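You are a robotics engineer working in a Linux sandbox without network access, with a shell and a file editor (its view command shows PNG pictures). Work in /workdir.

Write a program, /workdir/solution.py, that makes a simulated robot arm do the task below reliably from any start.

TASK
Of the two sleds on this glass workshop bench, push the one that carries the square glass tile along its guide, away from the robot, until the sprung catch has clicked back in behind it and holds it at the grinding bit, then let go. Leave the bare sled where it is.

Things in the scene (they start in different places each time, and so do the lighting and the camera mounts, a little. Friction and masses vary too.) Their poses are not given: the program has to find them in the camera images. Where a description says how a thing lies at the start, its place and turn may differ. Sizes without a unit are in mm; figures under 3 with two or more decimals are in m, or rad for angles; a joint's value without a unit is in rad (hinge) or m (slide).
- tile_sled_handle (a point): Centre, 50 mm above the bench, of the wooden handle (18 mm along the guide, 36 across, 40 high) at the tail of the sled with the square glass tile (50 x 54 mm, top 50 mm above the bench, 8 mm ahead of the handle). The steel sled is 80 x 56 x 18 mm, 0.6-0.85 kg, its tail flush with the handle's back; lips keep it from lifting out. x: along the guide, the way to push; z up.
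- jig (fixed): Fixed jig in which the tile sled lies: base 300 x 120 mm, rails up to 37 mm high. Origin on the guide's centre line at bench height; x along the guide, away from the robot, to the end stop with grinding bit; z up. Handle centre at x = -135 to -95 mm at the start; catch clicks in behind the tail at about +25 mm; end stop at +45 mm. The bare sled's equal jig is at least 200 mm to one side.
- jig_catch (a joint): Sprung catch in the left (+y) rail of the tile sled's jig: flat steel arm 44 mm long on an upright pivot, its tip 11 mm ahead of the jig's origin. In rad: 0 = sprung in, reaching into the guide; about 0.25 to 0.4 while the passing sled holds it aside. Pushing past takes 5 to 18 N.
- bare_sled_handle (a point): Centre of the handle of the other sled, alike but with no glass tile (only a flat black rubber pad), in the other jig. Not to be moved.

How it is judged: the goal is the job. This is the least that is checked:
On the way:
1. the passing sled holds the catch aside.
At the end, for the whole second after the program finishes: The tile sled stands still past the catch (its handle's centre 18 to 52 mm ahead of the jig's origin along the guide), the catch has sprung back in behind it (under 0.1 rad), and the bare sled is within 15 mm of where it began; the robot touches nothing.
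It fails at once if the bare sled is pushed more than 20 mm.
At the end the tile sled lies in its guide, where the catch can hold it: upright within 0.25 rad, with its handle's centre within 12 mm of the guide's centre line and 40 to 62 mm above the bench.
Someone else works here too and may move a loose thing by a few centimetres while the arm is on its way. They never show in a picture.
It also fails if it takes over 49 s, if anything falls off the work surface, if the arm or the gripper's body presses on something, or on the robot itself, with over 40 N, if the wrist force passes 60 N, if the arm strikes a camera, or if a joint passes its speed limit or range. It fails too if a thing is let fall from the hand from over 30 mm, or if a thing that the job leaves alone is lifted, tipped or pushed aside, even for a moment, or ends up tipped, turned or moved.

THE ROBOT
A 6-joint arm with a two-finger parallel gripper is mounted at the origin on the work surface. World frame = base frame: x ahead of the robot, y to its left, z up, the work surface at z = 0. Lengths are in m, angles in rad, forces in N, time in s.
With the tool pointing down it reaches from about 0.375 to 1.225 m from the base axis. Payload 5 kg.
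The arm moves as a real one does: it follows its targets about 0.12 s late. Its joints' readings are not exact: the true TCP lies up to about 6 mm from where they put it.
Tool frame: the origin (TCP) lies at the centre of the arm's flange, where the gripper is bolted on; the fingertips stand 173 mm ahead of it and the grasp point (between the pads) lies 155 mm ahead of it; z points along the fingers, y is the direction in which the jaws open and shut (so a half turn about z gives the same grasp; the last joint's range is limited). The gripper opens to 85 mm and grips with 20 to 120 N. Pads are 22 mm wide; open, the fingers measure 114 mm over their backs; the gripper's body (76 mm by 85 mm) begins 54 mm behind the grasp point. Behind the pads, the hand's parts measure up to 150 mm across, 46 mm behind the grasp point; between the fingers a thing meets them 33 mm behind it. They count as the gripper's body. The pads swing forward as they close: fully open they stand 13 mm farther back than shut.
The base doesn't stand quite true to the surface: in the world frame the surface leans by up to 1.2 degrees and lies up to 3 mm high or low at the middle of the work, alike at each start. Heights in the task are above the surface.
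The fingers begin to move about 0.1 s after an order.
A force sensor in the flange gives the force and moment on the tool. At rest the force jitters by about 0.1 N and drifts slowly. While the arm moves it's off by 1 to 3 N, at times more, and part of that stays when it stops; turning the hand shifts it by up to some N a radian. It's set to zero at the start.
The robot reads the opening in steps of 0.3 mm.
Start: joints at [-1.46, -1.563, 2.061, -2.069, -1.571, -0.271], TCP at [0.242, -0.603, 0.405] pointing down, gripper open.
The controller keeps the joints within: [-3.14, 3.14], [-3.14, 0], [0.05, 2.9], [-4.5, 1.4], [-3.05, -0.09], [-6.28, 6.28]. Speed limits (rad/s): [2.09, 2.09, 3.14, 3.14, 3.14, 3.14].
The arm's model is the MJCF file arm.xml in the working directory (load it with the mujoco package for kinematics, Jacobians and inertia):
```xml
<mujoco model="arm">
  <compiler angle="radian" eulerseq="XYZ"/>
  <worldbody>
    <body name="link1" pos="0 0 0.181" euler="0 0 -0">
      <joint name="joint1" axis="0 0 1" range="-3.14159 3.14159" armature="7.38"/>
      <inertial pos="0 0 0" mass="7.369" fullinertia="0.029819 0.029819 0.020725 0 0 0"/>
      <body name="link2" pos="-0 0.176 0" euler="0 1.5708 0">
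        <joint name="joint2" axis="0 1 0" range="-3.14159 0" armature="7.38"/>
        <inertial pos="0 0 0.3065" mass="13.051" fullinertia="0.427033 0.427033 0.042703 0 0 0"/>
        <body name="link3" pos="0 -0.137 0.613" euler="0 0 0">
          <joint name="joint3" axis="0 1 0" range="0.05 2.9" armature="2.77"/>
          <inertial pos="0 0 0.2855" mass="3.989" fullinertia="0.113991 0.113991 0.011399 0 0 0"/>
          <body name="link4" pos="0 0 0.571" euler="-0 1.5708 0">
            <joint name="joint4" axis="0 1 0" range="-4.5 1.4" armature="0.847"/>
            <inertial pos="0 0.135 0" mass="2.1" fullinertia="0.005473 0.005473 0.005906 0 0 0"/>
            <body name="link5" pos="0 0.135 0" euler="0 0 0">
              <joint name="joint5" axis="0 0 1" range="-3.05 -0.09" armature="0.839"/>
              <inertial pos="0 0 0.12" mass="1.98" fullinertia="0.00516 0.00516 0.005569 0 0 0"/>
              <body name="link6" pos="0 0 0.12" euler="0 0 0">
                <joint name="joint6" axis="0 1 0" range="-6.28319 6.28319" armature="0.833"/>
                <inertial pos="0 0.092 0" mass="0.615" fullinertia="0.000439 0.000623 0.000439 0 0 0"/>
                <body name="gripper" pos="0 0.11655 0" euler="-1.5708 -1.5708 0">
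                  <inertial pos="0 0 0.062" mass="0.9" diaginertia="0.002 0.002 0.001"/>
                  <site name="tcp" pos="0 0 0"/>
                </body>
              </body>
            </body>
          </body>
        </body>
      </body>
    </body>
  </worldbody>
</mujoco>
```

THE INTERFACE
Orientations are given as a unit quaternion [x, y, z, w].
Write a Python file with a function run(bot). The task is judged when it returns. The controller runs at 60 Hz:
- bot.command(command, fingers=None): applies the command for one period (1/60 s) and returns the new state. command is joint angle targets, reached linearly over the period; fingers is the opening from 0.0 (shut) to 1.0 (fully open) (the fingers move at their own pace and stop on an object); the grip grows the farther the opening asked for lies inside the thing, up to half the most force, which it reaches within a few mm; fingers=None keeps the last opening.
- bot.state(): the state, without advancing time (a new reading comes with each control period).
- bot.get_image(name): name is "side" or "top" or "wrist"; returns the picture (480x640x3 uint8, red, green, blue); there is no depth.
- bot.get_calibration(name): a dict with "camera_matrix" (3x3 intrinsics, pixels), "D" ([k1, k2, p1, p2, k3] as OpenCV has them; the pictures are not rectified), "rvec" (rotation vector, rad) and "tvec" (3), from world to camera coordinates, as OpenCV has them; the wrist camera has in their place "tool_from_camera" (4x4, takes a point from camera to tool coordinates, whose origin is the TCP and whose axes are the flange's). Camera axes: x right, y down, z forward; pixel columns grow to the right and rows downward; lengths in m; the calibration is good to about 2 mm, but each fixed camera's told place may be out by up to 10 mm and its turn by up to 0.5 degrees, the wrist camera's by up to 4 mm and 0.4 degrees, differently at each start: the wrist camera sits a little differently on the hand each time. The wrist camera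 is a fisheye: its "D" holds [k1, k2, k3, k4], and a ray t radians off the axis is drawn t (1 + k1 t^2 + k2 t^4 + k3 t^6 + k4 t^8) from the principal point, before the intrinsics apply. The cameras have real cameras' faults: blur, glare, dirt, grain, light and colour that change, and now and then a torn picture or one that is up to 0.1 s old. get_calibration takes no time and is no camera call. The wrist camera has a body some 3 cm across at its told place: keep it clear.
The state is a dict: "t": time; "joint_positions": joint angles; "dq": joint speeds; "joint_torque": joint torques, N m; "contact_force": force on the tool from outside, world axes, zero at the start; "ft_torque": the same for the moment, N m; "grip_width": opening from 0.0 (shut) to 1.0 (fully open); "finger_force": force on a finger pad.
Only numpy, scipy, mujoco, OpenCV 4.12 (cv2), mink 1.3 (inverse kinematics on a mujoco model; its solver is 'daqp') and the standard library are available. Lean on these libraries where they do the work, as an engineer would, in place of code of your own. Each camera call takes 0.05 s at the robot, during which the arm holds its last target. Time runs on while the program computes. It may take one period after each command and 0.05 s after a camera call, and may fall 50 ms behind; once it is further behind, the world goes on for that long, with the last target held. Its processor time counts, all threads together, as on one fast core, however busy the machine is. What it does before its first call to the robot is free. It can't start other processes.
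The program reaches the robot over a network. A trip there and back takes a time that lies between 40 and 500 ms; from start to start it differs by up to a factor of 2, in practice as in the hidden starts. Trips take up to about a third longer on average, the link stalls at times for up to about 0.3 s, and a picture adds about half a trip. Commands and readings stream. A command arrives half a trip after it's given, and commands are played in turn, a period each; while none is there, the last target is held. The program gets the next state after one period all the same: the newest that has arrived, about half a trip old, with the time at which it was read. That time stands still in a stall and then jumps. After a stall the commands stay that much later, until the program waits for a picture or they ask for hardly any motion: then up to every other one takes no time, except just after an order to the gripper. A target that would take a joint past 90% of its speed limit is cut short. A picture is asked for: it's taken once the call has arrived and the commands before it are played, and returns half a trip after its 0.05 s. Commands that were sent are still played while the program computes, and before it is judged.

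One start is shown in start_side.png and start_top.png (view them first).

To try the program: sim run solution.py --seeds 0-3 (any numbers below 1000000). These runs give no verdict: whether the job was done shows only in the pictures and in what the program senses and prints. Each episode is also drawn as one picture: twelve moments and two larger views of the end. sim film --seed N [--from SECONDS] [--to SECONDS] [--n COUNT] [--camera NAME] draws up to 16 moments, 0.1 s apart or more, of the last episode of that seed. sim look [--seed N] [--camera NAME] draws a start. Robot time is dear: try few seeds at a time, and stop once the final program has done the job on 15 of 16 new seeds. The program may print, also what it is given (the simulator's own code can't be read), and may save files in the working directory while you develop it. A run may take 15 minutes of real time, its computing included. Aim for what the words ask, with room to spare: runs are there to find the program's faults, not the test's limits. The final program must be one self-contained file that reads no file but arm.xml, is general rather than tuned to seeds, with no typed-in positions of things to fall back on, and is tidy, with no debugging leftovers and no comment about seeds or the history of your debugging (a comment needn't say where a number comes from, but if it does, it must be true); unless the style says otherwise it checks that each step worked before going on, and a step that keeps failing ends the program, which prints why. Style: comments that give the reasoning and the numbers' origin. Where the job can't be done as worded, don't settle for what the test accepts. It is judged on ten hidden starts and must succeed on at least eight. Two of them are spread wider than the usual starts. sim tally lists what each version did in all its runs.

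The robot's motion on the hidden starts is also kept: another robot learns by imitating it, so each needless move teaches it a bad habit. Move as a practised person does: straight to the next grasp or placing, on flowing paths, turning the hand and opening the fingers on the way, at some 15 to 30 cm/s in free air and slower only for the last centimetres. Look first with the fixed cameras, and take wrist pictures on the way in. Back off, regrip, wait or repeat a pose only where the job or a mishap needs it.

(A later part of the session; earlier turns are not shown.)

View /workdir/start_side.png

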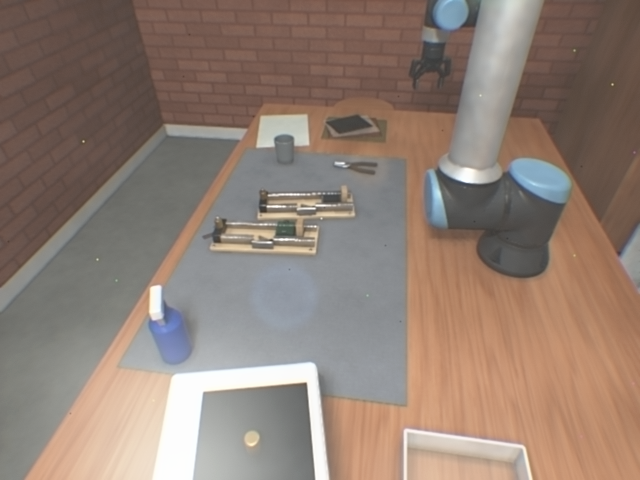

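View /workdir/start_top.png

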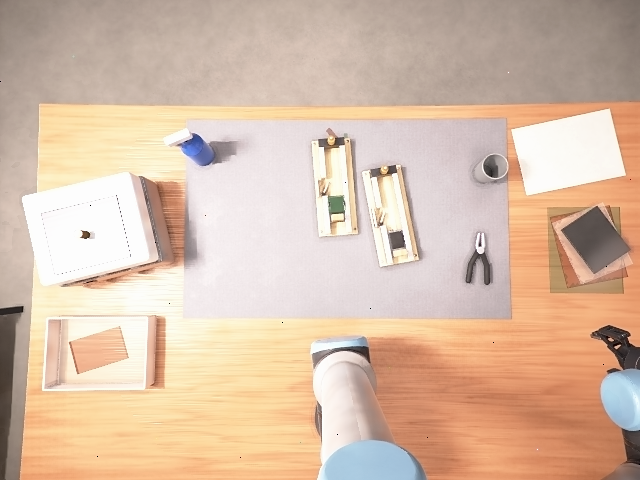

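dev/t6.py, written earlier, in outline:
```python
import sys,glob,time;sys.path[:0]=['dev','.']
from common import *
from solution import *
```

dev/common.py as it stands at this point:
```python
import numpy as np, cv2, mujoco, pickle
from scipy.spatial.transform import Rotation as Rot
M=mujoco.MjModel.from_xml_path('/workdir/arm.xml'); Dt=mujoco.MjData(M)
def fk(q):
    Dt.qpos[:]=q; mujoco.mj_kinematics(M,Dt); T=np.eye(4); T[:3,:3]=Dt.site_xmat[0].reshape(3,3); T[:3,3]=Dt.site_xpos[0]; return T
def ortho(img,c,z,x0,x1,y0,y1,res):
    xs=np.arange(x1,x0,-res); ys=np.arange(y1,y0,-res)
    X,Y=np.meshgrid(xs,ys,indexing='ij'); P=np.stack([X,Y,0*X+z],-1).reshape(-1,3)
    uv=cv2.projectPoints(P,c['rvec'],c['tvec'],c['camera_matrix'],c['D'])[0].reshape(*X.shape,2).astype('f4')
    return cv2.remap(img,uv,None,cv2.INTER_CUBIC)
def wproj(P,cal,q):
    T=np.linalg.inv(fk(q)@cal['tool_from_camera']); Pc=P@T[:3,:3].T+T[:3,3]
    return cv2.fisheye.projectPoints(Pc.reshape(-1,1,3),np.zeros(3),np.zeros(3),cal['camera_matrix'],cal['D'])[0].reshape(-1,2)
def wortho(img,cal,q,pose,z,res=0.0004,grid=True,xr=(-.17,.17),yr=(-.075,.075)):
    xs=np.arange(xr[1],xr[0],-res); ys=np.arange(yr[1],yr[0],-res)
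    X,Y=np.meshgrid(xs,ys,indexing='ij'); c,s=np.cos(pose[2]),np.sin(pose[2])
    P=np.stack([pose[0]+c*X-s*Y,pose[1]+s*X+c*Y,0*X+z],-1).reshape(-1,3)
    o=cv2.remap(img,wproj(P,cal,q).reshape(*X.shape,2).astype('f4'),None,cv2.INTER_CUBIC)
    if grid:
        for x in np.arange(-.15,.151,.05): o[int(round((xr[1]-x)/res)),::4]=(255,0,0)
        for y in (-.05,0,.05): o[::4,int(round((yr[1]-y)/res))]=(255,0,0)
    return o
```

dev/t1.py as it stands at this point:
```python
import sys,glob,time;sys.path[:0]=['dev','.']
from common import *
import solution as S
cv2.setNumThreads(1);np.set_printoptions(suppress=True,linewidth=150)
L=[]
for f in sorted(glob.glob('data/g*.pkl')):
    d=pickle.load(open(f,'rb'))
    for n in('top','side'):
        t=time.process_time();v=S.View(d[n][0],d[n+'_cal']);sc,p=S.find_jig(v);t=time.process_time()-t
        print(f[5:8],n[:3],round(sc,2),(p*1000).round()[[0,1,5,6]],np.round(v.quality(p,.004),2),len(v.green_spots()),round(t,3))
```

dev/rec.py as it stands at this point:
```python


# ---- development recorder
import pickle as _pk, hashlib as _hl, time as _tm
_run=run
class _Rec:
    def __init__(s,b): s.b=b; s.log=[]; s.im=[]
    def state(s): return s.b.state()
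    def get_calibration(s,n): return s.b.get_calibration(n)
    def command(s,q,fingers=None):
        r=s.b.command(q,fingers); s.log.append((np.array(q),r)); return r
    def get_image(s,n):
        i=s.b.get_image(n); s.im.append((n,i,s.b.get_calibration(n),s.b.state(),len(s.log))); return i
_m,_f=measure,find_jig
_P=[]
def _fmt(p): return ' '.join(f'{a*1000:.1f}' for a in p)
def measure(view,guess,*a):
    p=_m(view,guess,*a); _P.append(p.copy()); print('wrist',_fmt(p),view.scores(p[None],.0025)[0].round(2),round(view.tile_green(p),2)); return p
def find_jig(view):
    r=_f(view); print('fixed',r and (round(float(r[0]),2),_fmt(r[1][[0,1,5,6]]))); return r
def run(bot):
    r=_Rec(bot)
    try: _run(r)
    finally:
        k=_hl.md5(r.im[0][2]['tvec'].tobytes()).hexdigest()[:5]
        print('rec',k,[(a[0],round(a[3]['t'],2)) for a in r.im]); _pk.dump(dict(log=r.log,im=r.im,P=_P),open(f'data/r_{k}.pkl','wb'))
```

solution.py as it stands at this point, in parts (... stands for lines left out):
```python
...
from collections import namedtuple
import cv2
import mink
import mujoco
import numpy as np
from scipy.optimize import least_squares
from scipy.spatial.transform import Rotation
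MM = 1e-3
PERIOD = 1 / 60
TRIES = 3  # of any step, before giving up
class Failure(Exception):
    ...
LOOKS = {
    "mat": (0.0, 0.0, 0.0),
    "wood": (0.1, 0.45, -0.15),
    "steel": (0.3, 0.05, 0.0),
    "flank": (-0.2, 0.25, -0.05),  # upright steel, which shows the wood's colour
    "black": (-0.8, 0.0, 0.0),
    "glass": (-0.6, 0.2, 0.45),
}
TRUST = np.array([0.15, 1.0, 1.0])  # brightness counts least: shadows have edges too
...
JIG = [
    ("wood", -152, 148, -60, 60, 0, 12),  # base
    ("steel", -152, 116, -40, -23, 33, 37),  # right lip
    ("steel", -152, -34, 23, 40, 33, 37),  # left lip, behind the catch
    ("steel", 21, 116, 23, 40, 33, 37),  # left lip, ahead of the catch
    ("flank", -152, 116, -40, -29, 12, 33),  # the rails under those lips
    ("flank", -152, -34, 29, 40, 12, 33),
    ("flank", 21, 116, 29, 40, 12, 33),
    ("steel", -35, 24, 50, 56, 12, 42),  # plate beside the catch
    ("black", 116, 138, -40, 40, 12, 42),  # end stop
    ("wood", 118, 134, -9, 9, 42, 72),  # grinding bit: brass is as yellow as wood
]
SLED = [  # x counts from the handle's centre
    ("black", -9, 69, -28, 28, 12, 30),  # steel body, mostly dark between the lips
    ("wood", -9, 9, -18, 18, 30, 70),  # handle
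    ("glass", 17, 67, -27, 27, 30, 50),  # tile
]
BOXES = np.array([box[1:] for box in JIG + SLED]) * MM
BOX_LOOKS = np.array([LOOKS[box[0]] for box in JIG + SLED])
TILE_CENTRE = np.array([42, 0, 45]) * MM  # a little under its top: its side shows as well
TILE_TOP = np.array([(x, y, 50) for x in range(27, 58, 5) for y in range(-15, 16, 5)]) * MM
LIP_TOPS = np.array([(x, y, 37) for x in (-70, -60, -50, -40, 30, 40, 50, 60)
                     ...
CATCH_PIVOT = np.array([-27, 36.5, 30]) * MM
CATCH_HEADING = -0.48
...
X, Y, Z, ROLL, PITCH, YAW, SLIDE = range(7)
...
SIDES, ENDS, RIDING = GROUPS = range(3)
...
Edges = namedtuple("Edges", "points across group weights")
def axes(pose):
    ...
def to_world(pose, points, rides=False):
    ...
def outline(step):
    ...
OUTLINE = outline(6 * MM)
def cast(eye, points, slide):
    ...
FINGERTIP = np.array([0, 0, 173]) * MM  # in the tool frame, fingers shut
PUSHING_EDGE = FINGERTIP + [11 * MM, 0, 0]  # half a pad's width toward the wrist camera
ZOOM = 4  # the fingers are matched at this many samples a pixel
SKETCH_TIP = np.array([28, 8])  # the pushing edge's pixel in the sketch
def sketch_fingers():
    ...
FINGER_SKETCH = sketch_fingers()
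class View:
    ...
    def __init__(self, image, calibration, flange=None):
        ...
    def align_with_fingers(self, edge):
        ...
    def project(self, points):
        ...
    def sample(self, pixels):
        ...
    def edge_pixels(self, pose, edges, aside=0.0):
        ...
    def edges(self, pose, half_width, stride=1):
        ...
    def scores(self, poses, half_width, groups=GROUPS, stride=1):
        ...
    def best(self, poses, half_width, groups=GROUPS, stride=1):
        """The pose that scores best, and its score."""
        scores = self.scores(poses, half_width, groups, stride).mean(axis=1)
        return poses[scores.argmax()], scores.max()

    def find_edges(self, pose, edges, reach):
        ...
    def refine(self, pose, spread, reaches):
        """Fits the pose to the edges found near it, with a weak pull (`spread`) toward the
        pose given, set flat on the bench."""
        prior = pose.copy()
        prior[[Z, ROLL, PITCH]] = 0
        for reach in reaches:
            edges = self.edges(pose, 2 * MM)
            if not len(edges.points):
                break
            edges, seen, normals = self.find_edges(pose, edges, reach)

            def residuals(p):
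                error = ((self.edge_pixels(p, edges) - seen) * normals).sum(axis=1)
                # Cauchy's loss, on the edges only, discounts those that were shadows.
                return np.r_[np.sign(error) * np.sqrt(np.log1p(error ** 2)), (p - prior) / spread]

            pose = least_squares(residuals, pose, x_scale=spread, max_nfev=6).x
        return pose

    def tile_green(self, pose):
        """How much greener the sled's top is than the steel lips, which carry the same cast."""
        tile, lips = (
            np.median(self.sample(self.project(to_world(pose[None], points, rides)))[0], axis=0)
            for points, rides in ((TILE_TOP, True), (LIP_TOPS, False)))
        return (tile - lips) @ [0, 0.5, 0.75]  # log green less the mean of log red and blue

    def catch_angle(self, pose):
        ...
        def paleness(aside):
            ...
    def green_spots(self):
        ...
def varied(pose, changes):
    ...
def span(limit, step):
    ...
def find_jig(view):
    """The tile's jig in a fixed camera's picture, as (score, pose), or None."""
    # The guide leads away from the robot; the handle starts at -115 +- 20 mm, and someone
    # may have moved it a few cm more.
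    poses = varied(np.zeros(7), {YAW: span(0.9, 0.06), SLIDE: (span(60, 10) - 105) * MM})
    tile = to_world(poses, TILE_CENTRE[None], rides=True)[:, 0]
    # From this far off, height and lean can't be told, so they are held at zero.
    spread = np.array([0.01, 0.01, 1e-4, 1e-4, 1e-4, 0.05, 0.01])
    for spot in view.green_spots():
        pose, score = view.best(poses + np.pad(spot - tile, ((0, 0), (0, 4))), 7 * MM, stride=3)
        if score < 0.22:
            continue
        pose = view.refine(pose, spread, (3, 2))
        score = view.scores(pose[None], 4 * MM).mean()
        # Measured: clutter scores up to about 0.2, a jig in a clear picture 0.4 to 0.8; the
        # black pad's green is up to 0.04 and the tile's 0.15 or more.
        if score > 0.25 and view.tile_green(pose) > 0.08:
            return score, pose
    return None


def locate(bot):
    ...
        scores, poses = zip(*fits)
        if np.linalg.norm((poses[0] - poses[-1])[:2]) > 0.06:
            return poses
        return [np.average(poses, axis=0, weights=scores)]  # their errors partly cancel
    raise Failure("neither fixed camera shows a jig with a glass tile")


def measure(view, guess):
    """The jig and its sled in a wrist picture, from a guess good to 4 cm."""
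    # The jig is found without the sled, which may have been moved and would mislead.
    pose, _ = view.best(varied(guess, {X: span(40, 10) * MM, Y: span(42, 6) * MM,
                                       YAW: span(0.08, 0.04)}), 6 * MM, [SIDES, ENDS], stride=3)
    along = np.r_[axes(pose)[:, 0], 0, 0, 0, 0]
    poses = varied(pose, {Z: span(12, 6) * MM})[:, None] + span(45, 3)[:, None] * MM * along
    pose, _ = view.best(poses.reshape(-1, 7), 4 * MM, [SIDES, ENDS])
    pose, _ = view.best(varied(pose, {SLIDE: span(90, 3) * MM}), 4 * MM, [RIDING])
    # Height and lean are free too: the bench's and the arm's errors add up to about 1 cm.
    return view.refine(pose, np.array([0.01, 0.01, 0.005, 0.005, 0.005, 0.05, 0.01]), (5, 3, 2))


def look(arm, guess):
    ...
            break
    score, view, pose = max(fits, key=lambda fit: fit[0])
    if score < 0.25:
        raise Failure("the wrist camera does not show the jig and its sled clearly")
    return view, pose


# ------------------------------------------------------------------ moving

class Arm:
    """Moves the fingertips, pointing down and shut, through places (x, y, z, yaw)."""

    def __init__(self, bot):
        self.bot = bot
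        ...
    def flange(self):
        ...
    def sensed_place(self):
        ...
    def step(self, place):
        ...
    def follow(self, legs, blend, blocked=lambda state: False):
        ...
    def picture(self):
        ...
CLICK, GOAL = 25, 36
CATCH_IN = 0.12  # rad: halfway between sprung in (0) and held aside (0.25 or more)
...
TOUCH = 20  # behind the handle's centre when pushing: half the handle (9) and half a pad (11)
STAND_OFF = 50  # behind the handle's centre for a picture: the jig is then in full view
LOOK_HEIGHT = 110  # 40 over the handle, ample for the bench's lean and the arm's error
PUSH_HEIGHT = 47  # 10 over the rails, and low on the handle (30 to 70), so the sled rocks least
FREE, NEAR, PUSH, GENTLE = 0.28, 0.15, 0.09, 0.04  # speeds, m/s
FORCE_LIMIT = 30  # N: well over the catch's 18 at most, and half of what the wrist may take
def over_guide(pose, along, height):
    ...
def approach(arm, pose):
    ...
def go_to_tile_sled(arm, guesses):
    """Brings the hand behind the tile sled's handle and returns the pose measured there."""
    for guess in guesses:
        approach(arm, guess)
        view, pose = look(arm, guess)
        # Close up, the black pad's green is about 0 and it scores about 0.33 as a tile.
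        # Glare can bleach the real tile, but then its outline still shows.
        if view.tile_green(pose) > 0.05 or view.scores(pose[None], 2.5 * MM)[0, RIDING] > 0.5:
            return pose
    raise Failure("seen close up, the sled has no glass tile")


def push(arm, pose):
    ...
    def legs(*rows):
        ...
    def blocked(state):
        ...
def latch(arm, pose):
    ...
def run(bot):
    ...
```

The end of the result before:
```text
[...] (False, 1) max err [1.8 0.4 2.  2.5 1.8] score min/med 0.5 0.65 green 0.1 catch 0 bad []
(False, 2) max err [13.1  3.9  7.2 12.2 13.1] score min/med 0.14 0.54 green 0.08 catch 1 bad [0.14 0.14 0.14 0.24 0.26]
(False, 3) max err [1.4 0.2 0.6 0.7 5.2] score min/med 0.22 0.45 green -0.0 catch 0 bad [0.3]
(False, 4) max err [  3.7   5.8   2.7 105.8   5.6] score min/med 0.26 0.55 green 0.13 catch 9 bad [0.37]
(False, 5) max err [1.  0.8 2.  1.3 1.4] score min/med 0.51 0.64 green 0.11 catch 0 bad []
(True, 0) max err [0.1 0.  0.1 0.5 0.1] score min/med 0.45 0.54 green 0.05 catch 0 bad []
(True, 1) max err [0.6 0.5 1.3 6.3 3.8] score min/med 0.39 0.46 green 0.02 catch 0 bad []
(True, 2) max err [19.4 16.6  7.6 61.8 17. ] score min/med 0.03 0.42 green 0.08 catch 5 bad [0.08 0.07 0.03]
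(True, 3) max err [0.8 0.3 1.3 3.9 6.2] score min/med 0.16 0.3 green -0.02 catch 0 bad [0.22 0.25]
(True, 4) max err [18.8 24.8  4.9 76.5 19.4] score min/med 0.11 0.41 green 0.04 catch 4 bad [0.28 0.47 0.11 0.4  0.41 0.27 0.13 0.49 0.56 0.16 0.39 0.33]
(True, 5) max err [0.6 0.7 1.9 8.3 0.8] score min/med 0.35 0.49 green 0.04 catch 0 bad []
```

```bash
cd /workdir; cat > dev/t7.py <<'E'
import sys,glob;sys.path[:0]=['dev','.']
from t6 import *
def ev(v,p):
    t,l=(np.median(v.sample(v.project(to_world(p[None],P,r)))[0],axis=0) for P,r in((TILE_TOP,True),(LIP_TOPS,False)))
    return (t-l)@[0,.5,.75],(l-t)[0],v.scores(p[None],.0025)[0,2]
d=pickle.load(open('data/survey.pkl','rb'))
for im,s in d['v'][:2]:
  for k in (0,1,2,3,5):
    v=View(degrade(im,k,(330,150)),d['cal'],fk(s['joint_positions']));p=measure(v,np.array([.57,-.159,0,0,0,-.31,-.12]));print('bare',k,np.round(ev(v,p),2),v.scores(p[None],.0025).round(2))
for f in sorted(glob.glob('data/r_*.pkl')):
    d=pickle.load(open(f,'rb'))
    for a,p in zip([a for a in d['im'] if a[0]=='wrist'],d['P']):
      F=fk(a[3]['joint_positions']);p=measure(View(a[1],a[2],F),p)
      for k in (0,3,3,3,3):
        e=ev(View(degrade(a[1],k,(330,150)),a[2],F),p)
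        if e[0]<.06: print('tile',k,np.round(e,2))
E
python3 dev/t7.py
```

```text
bare 0 [-0.02  0.91  0.33] [[0.9  0.7  0.33]]
bare 1 [-0.03  0.77  0.24] [[0.83 0.67 0.24]]
bare 2 [0.02 0.45 0.19] [[0.56 0.38 0.19]]
bare 3 [-0.03  0.65  0.28] [[0.84 0.63 0.28]]
bare 5 [-0.02  0.91  0.34] [[0.8  0.64 0.34]]
bare 0 [-0.02  0.93  0.32] [[0.9  0.63 0.32]]
bare 1 [-0.01  0.75  0.3 ] [[0.83 0.61 0.3 ]]
bare 2 [0.02 0.48 0.19] [[0.54 0.35 0.19]]
bare 3 [-0.05  0.27  0.19] [[0.73 0.53 0.19]]
bare 5 [-0.02  0.91  0.34] [[0.83 0.63 0.34]]
tile 3 [0.05 0.22 0.38]
tile 3 [0.05 0.24 0.33]
tile 3 [0.06 0.25 0.35]
tile 3 [0.   0.21 0.41]
tile 3 [-0.01  0.19  0.38]
tile 3 [-0.    0.18  0.38]
tile 3 [-0.    0.09  0.29]
tile 3 [-0.    0.09  0.29]
tile 3 [0.02 0.21 0.3 ]
tile 3 [0.06 0.39 0.39]
tile 3 [0.05 0.44 0.52]
tile 3 [0.04 0.43 0.51]
tile 3 [0.01 0.24 0.34]
tile 3 [0.01 0.3  0.35]
tile 3 [0.02 0.27 0.26]
tile 3 [0.01 0.22 0.26]
tile 3 [0.01 0.28 0.36]
tile 3 [0.   0.21 0.26]
tile 3 [0.01 0.19 0.36]
tile 3 [0.01 0.17 0.34]
tile 3 [0.   0.14 0.3 ]
tile 3 [0.02 0.29 0.41]
tile 3 [0.01 0.17 0.29]
tile 3 [-0.01  0.02  0.3 ]
tile 3 [0.01 0.14 0.26]
tile 3 [0.01 0.22 0.37]
tile 3 [0.01 0.21 0.38]
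tile 3 [-0.01  0.11  0.3 ]
tile 3 [-0.    0.18  0.34]
tile 3 [0.05 0.52 0.42]
tile 3 [-0.01  0.16  0.22]
tile 3 [-0.    0.19  0.23]
tile 3 [0.   0.28 0.29]
tile 0 [0.05 0.51 0.55]
tile 3 [0.   0.24 0.37]
tile 3 [-0.02  0.11  0.3 ]
tile 3 [-0.02  0.11  0.26]
tile 3 [0.02 0.29 0.32]
tile 3 [0.05 0.12 0.49]
tile 3 [0.05 0.18 0.46]
tile 3 [0.04 0.13 0.4 ]
tile 3 [0.02 0.06 0.33]
tile 3 [0.02 0.26 0.25]
tile 3 [0.02 0.27 0.25]
tile 3 [0.01 0.19 0.46]
tile 3 [0.03 0.29 0.48]
tile 3 [0.02 0.25 0.48]
tile 3 [-0.01  0.12  0.36]
tile 3 [-0.01  0.23  0.39]
tile 3 [-0.01  0.2   0.36]
tile 3 [0.06 0.48 0.55]
tile 3 [0.02 0.34 0.46]
```

```bash
cd /workdir; python3 - <<'E'
s=open('solution.py').read()
def rep(a,b):
    global s
    assert s.count(a)==1,a
    s=s.replace(a,b)
rep('''    def tile_green(self, pose):
        """How much greener the sled's top is than the steel lips, which carry the same cast."""''','''    def sled_top(self, pose):
        """How much greener, and how much darker, the sled's top is than the steel lips, which
        carry the same colour cast."""''')
rep('''        return (tile - lips) @ [0, 0.5, 0.75]  # log green less the mean of log red and blue''',
'''        green = (tile - lips) @ [0, 0.5, 0.75]  # log green less the mean of log red and blue
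        return green, (lips - tile)[0]''')
rep("view.tile_green(pose) > 0.08","view.sled_top(pose)[0] > 0.08")
rep("and the tile's 0.15 or more","and the tile's 0.14 or more")
a=s.index("def measure(view, guess):");b=s.index("# ------------------------------------------------------------------ moving")
s=s[:a]+'''def measure(view, pose, rough):
    """The jig and its sled in a wrist picture; if the jig's `pose` is `rough`, it may be 4 cm
    out. The jig is fixed, so once measured it need not be searched for again."""
    if rough:
        # The search leaves out the sled, which may have been moved and would mislead it.
        pose, _ = view.best(varied(pose, {X: span(40, 10) * MM, Y: span(42, 6) * MM,
                                          YAW: span(0.08, 0.04)}), 6 * MM, [SIDES, ENDS], stride=3)
        along = np.r_[axes(pose)[:, 0], 0, 0, 0, 0]
        poses = varied(pose, {Z: span(12, 6) * MM})[:, None] + span(45, 3)[:, None] * MM * along
        pose, _ = view.best(poses.reshape(-1, 7), 4 * MM, [SIDES, ENDS])
    pose, _ = view.best(varied(pose, {SLIDE: span(90, 3) * MM}), 4 * MM, [RIDING])
    # Height and lean are free too: the bench's and the arm's errors add up to about 1 cm.
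    spread = np.array([0.01, 0.01, 0.005, 0.005, 0.005, 0.05, 0.01])
    return view.refine(pose, spread, (5, 3, 2) if rough else (3, 2))


def look(arm, guess, rough=False):
    """Measures the jig with the wrist camera: (view, pose). An unclear picture is retaken."""
    fits = []
    for _ in range(TRIES):
        view = arm.picture()
        pose = measure(view, guess, rough)
        # The weakest group of edges scores 0.45 to 0.8 in a clear picture, and about half
        # of that in strong glare.
        fits.append((view.scores(pose[None], 2.5 * MM).min(), view, pose))
        if fits[-1][0] > 0.35:
            break
    score, view, pose = max(fits, key=lambda fit: fit[0])
    if score < 0.2:
        raise Failure("the wrist camera does not show the jig and its sled clearly")
    return view, pose


'''+s[b:]
a=s.index("        view, pose = look(arm, guess)\n");b=s.index("            return pose\n    raise Failure(\"seen close")
s=s[:a]+'''        view, pose = look(arm, guess, rough=True)
        # Close up, the black pad's green is about 0 and its darkness about 0.9. Glare can
        # bleach the tile's green away too, but then it isn't dark.
        green, dark = view.sled_top(pose)
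        if green > 0.04 or dark < 0.5:
'''+s[b:]
open('solution.py','w').write(s)
E
sed -i 's/round(view.tile_green(p),2)/np.round(view.sled_top(p),2)/' dev/rec.py
mkdir -p data/look; for s in $(seq 100 139); do for c in top side; do f=$(sim look --seed $s --camera $c | sed 's/picture: //'); mv $f data/look/${s}_$c.png; done; done
cat > dev/t8.py <<'E'
import sys,glob;sys.path[:0]=['dev','.']
from common import *
from solution import *
G=[pickle.load(open(f,'rb')) for f in glob.glob('data/g*.pkl')];C={}
for n in('top','side'):
    C[n]=dict(G[0][n+'_cal']);C[n].update({k:np.mean([g[n+'_cal'][k] for g in G],0) for k in('rvec','tvec')})
for s in range(100,140):
    print(s,end=' ')
    for n in('top','side'):
        v=View(cv2.imread(f'data/look/{s}_{n}.png')[...,::-1],C[n]);r=find_jig(v)
        print(n,r and (round(float(r[0]),2),(r[1]*1000).round()[[0,1,5,6]].tolist(),round(float(v.sled_top(r[1])[0]),2)),end=' | ')
    print()
E
python3 dev/t8.py
```

```text
100 top (0.65, [690.0, 36.0, -201.0, -131.0], 0.34) | side (0.48, [659.0, 43.0, -204.0, -123.0], 0.24) | 
101 top (0.59, [729.0, -22.0, 19.0, -131.0], 0.22) | side None | 
102 top (0.68, [557.0, 235.0, -85.0, -130.0], 0.23) | side (0.49, [560.0, 235.0, -90.0, -132.0], 0.13) | 
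103 top (0.6, [603.0, -161.0, 153.0, -121.0], 0.26) | side (0.5, [596.0, -159.0, 90.0, -122.0], 0.25) | 
104 top (0.69, [625.0, 92.0, -174.0, -106.0], 0.25) | side (0.49, [625.0, 117.0, -141.0, -102.0], 0.15) | 
105 top (0.37, [657.0, 170.0, 28.0, -121.0], 0.23) | side (0.49, [645.0, 197.0, 59.0, -117.0], 0.14) | 
106 top (0.73, [563.0, -187.0, -34.0, -135.0], 0.25) | side (0.53, [603.0, -172.0, 5.0, -129.0], 0.17) | 
107 top (0.66, [537.0, 90.0, 79.0, -105.0], 0.28) | side (0.58, [546.0, 100.0, 95.0, -104.0], 0.21) | 
108 top (0.5, [631.0, 39.0, -43.0, -113.0], 0.16) | side (0.61, [614.0, 72.0, -25.0, -107.0], 0.16) | 
109 top (0.46, [593.0, -202.0, -44.0, -99.0], 0.2) | side (0.47, [593.0, -244.0, -60.0, -99.0], 0.19) | 
110 top None | side (0.5, [686.0, -131.0, 11.0, -118.0], 0.1) | 
111 top (0.62, [653.0, 52.0, 65.0, -127.0], 0.22) | side (0.55, [648.0, 67.0, 99.0, -121.0], 0.17) | 
112 top (0.63, [584.0, 31.0, -167.0, -112.0], 0.16) | side (0.52, [564.0, 34.0, -170.0, -111.0], 0.16) | 
113 top (0.66, [642.0, 69.0, 49.0, -110.0], 0.25) | side (0.55, [629.0, 89.0, 84.0, -110.0], 0.2) | 
114 top (0.68, [677.0, -144.0, 75.0, -132.0], 0.25) | side (0.52, [691.0, -176.0, 14.0, -137.0], 0.17) | 
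115 top (0.56, [476.0, -193.0, 144.0, -120.0], 0.14) | side (0.43, [481.0, -178.0, 85.0, -113.0], 0.18) | 
116 top (0.49, [658.0, 150.0, 199.0, -119.0], 0.17) | side (0.64, [673.0, 173.0, 186.0, -114.0], 0.27) | 
117 top (0.68, [691.0, -7.0, -49.0, -114.0], 0.3) | side (0.47, [719.0, 44.0, -47.0, -116.0], 0.21) | 
118 top (0.4, [600.0, -63.0, -133.0, -103.0], 0.16) | side (0.47, [614.0, -39.0, -109.0, -95.0], 0.2) | 
119 top (0.63, [661.0, 194.0, -123.0, -98.0], 0.27) | side (0.43, [670.0, 162.0, -127.0, -99.0], 0.19) | 
120 top (0.66, [706.0, 54.0, 73.0, -114.0], 0.31) | side (0.59, [686.0, 86.0, 49.0, -113.0], 0.19) | 
121 top (0.64, [515.0, 173.0, 45.0, -137.0], 0.21) | side (0.63, [523.0, 215.0, 28.0, -131.0], 0.19) | 
122 top (0.64, [631.0, 93.0, -106.0, -105.0], 0.23) | side (0.57, [612.0, 52.0, -136.0, -103.0], 0.21) | 
123 top (0.48, [673.0, -58.0, -119.0, -101.0], 0.15) | side (0.49, [714.0, -35.0, -74.0, -103.0], 0.14) | 
124 top (0.62, [707.0, -129.0, 108.0, -125.0], 0.24) | side (0.54, [689.0, -115.0, 98.0, -123.0], 0.14) | 
125 top None | side (0.53, [692.0, 198.0, -130.0, -123.0], 0.16) | 
126 top (0.36, [648.0, 293.0, 197.0, -133.0], 0.21) | side (0.53, [634.0, 287.0, 199.0, -133.0], 0.11) | 
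127 top (0.61, [589.0, 172.0, 174.0, -131.0], 0.17) | side (0.68, [618.0, 195.0, 193.0, -136.0], 0.22) | 
128 top (0.61, [515.0, -136.0, -24.0, -118.0], 0.24) | side (0.43, [551.0, -143.0, 21.0, -118.0], 0.14) | 
129 top (0.6, [566.0, -235.0, 130.0, -128.0], 0.23) | side (0.34, [572.0, -201.0, 157.0, -120.0], 0.12) | 
130 top (0.66, [555.0, -214.0, -68.0, -139.0], 0.23) | side (0.53, [552.0, -171.0, -92.0, -130.0], 0.19) | 
131 top (0.67, [671.0, 207.0, -107.0, -103.0], 0.34) | side (0.5, [658.0, 197.0, -200.0, -104.0], 0.26) | 
132 top (0.59, [638.0, -156.0, 176.0, -124.0], 0.26) | side (0.56, [641.0, -155.0, 152.0, -129.0], 0.21) | 
133 top (0.67, [536.0, 195.0, 55.0, -114.0], 0.19) | side (0.59, [537.0, 216.0, 22.0, -109.0], 0.15) | 
134 top (0.64, [513.0, -128.0, 120.0, -124.0], 0.22) | side None | 
135 top (0.64, [696.0, 59.0, 194.0, -113.0], 0.23) | side (0.59, [695.0, 85.0, 178.0, -115.0], 0.19) | 
136 top (0.58, [656.0, 124.0, -38.0, -109.0], 0.29) | side (0.56, [652.0, 94.0, -70.0, -110.0], 0.29) | 
137 top (0.48, [601.0, 249.0, 64.0, -112.0], 0.19) | side (0.58, [628.0, 228.0, 48.0, -110.0], 0.14) | 
138 top (0.67, [645.0, 243.0, 164.0, -113.0], 0.28) | side (0.62, [656.0, 227.0, 165.0, -115.0], 0.24) | 
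139 top (0.64, [482.0, 242.0, -169.0, -109.0], 0.22) | side (0.65, [508.0, 260.0, -146.0, -104.0], 0.17) |
```

```bash
cd /workdir; python3 -c "
import cv2,numpy as np
L=[cv2.resize(cv2.imread(f'data/look/{n}.png')[100:340,150:470],None,fx=2,fy=2,interpolation=cv2.INTER_CUBIC) for n in('101_side','134_side','110_side','110_top','125_top','129_side')]
cv2.imwrite('dev/a.png',np.vstack([np.hstack(L[:3]),np.hstack(L[3:])]))"
cat >> dev/t8.py <<'E'
print()
for s,n in((101,'side'),(134,'side'),(110,'top'),(125,'top')):
    v=View(cv2.imread(f'data/look/{s}_{n}.png')[...,::-1],C[n]);print(s,n)
    poses = varied(np.zeros(7), {YAW: span(0.9, 0.06), SLIDE: (span(60, 10) - 105) * MM});tile = to_world(poses, TILE_CENTRE[None], rides=True)[:, 0]
    for spot in v.green_spots():
        p,sc=v.best(poses + np.pad(spot - tile, ((0, 0), (0, 4))), 7 * MM, stride=3)
        p=v.refine(p,np.array([0.01, 0.01, 1e-4, 1e-4, 1e-4, 0.05, 0.01]),(3,2))
        if abs(spot[1])<.35: print('  ',spot.round(2),round(sc,2),v.scores(p[None],.004).round(2),np.round(v.sled_top(p),2))
E
python3 dev/t8.py | tail -n +41
```

View /workdir/dev/a.png

```text

101 side
   [0.75 0.29 0.05] 0.14 [[-0.    0.11  0.11]] [0.01 0.21]
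   [0.5  0.24 0.05] 0.05 [[0.1  0.1  0.01]] [ 0.02 -0.05]
   [0.85 0.02 0.05] 0.14 [[ 0.24  0.07 -0.04]] [-0.01 -0.03]
134 side
   [0.74 0.29 0.05] 0.12 [[0.09 0.02 0.13]] [-0.03  0.22]
   [ 0.36 -0.19  0.05] 0.12 [[0.23 0.05 0.02]] [-0.01  0.08]
   [0.49 0.12 0.05] 0.11 [[ 0.21  0.2  -0.02]] [-0.02  0.51]
   [ 0.44 -0.16  0.05] 0.43 [[0.57 0.31 0.17]] [0.04 0.71]
110 top
   [0.85 0.2  0.04] 0.22 [[0.09 0.07 0.18]] [ 0.08 -0.42]
125 top
   [0.96 0.34 0.04] 0.18 [[0.01 0.04 0.21]] [ 0.06 -0.02]
   [0.61 0.18 0.04] 0.64 [[0.66 0.52 0.47]] [0.06 0.62]
   [0.96 0.24 0.04] 0.18 [[0.   0.05 0.22]] [0.08 0.  ]
   [0.95 0.12 0.04] 0.17 [[-0.    0.01  0.21]] [0.08 0.  ]
   [ 0.95 -0.17  0.04] 0.13 [[0.   0.01 0.22]] [ 0.08 -0.05]
```

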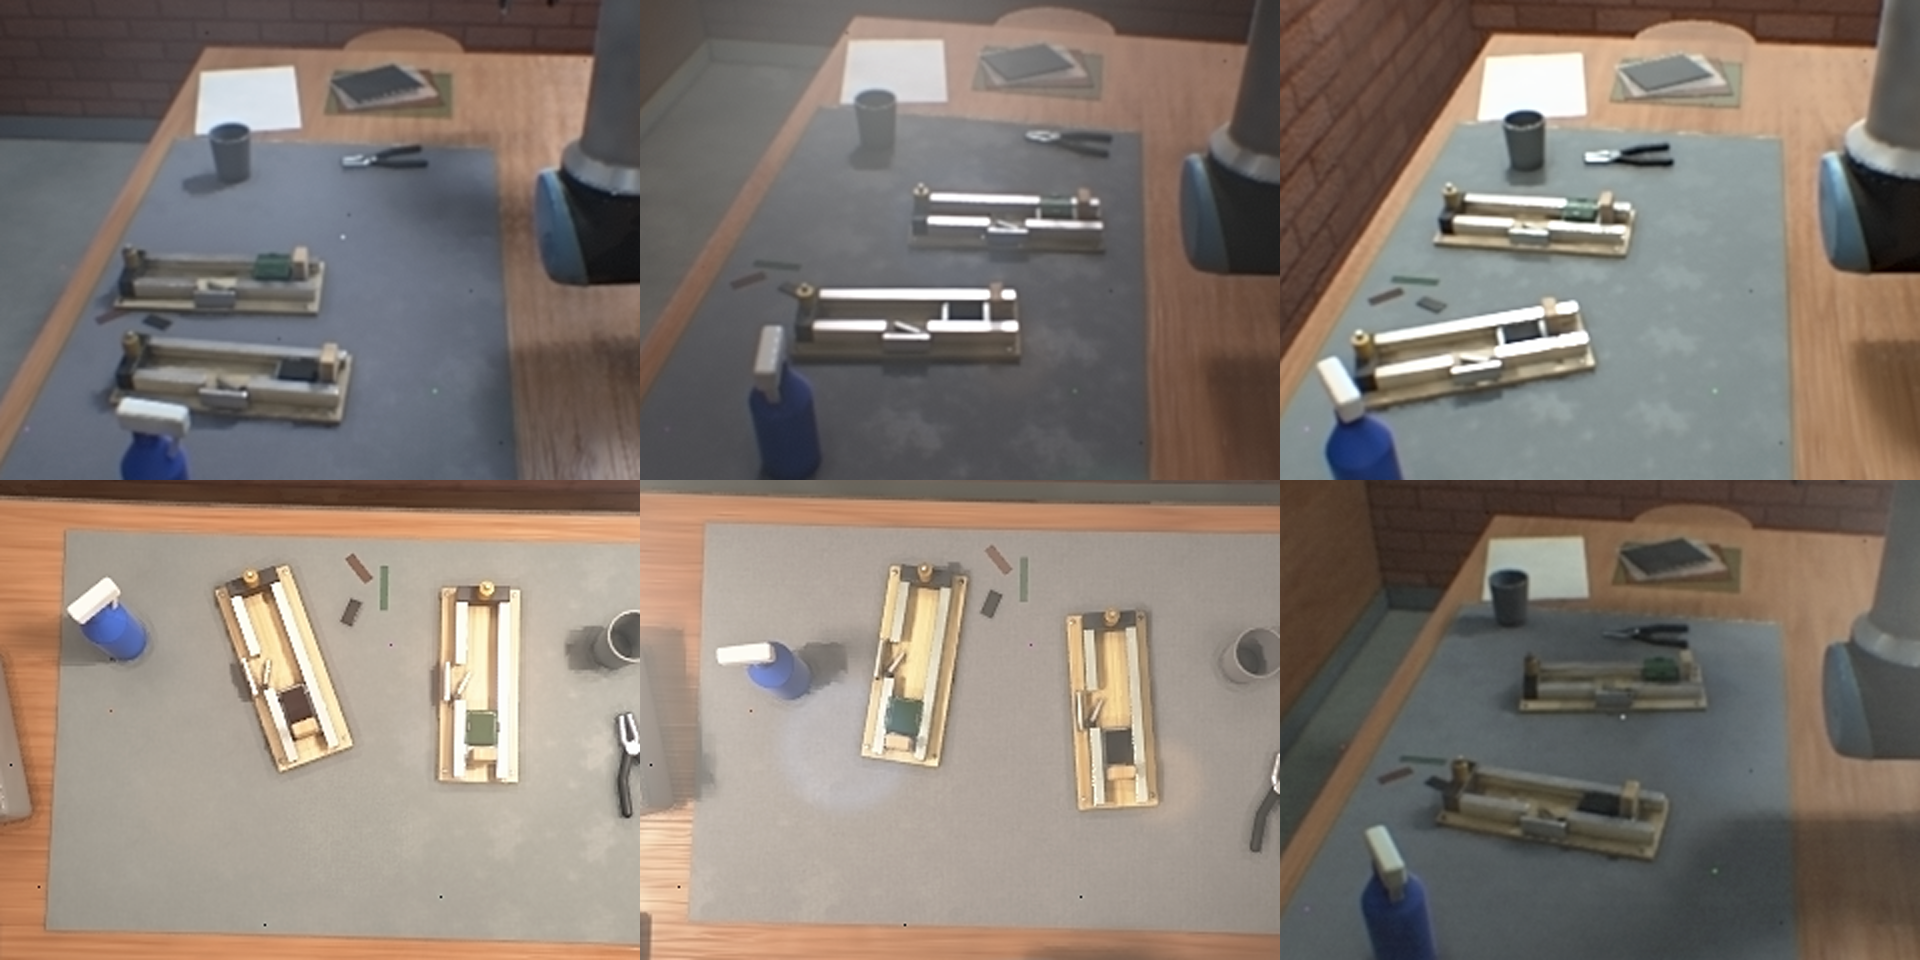

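```bash
cd /workdir; cat > dev/t9.py <<'E'
import sys,glob;sys.path[:0]=['dev','.']
from common import *
from solution import *
G=[pickle.load(open(f,'rb')) for f in glob.glob('data/g*.pkl')];C={}
for n in('top','side'):
    C[n]=dict(G[0][n+'_cal']);C[n].update({k:np.mean([g[n+'_cal'][k] for g in G],0) for k in('rvec','tvec')})
L=[];M=[]
for s,n in((101,'side'),(134,'side'),(110,'top')):
    v=View(cv2.imread(f'data/look/{s}_{n}.png')[...,::-1],C[n]);l,y,g=cv2.split(v.look)
    gr=cv2.blur(np.minimum(g,y+g/2),(7,7));sp=cv2.blur(cv2.morphologyEx(gr,cv2.MORPH_TOPHAT,np.ones((27,27),'u1')),(7,7))
    o=cv2.cvtColor((sp*1000).clip(0,255).astype('u1'),cv2.COLOR_GRAY2BGR)
    for u in v.project(v.green_spots()): cv2.circle(o,tuple(int(a) for a in u),8,(0,0,255))
    L.append(o);M.append(cv2.cvtColor((gr*600+128).clip(0,255).astype('u1'),cv2.COLOR_GRAY2BGR))
cv2.imwrite('dev/a.png',np.vstack([np.hstack(L),np.hstack(M)]))
E
python3 dev/t9.py
```

View /workdir/dev/a.png

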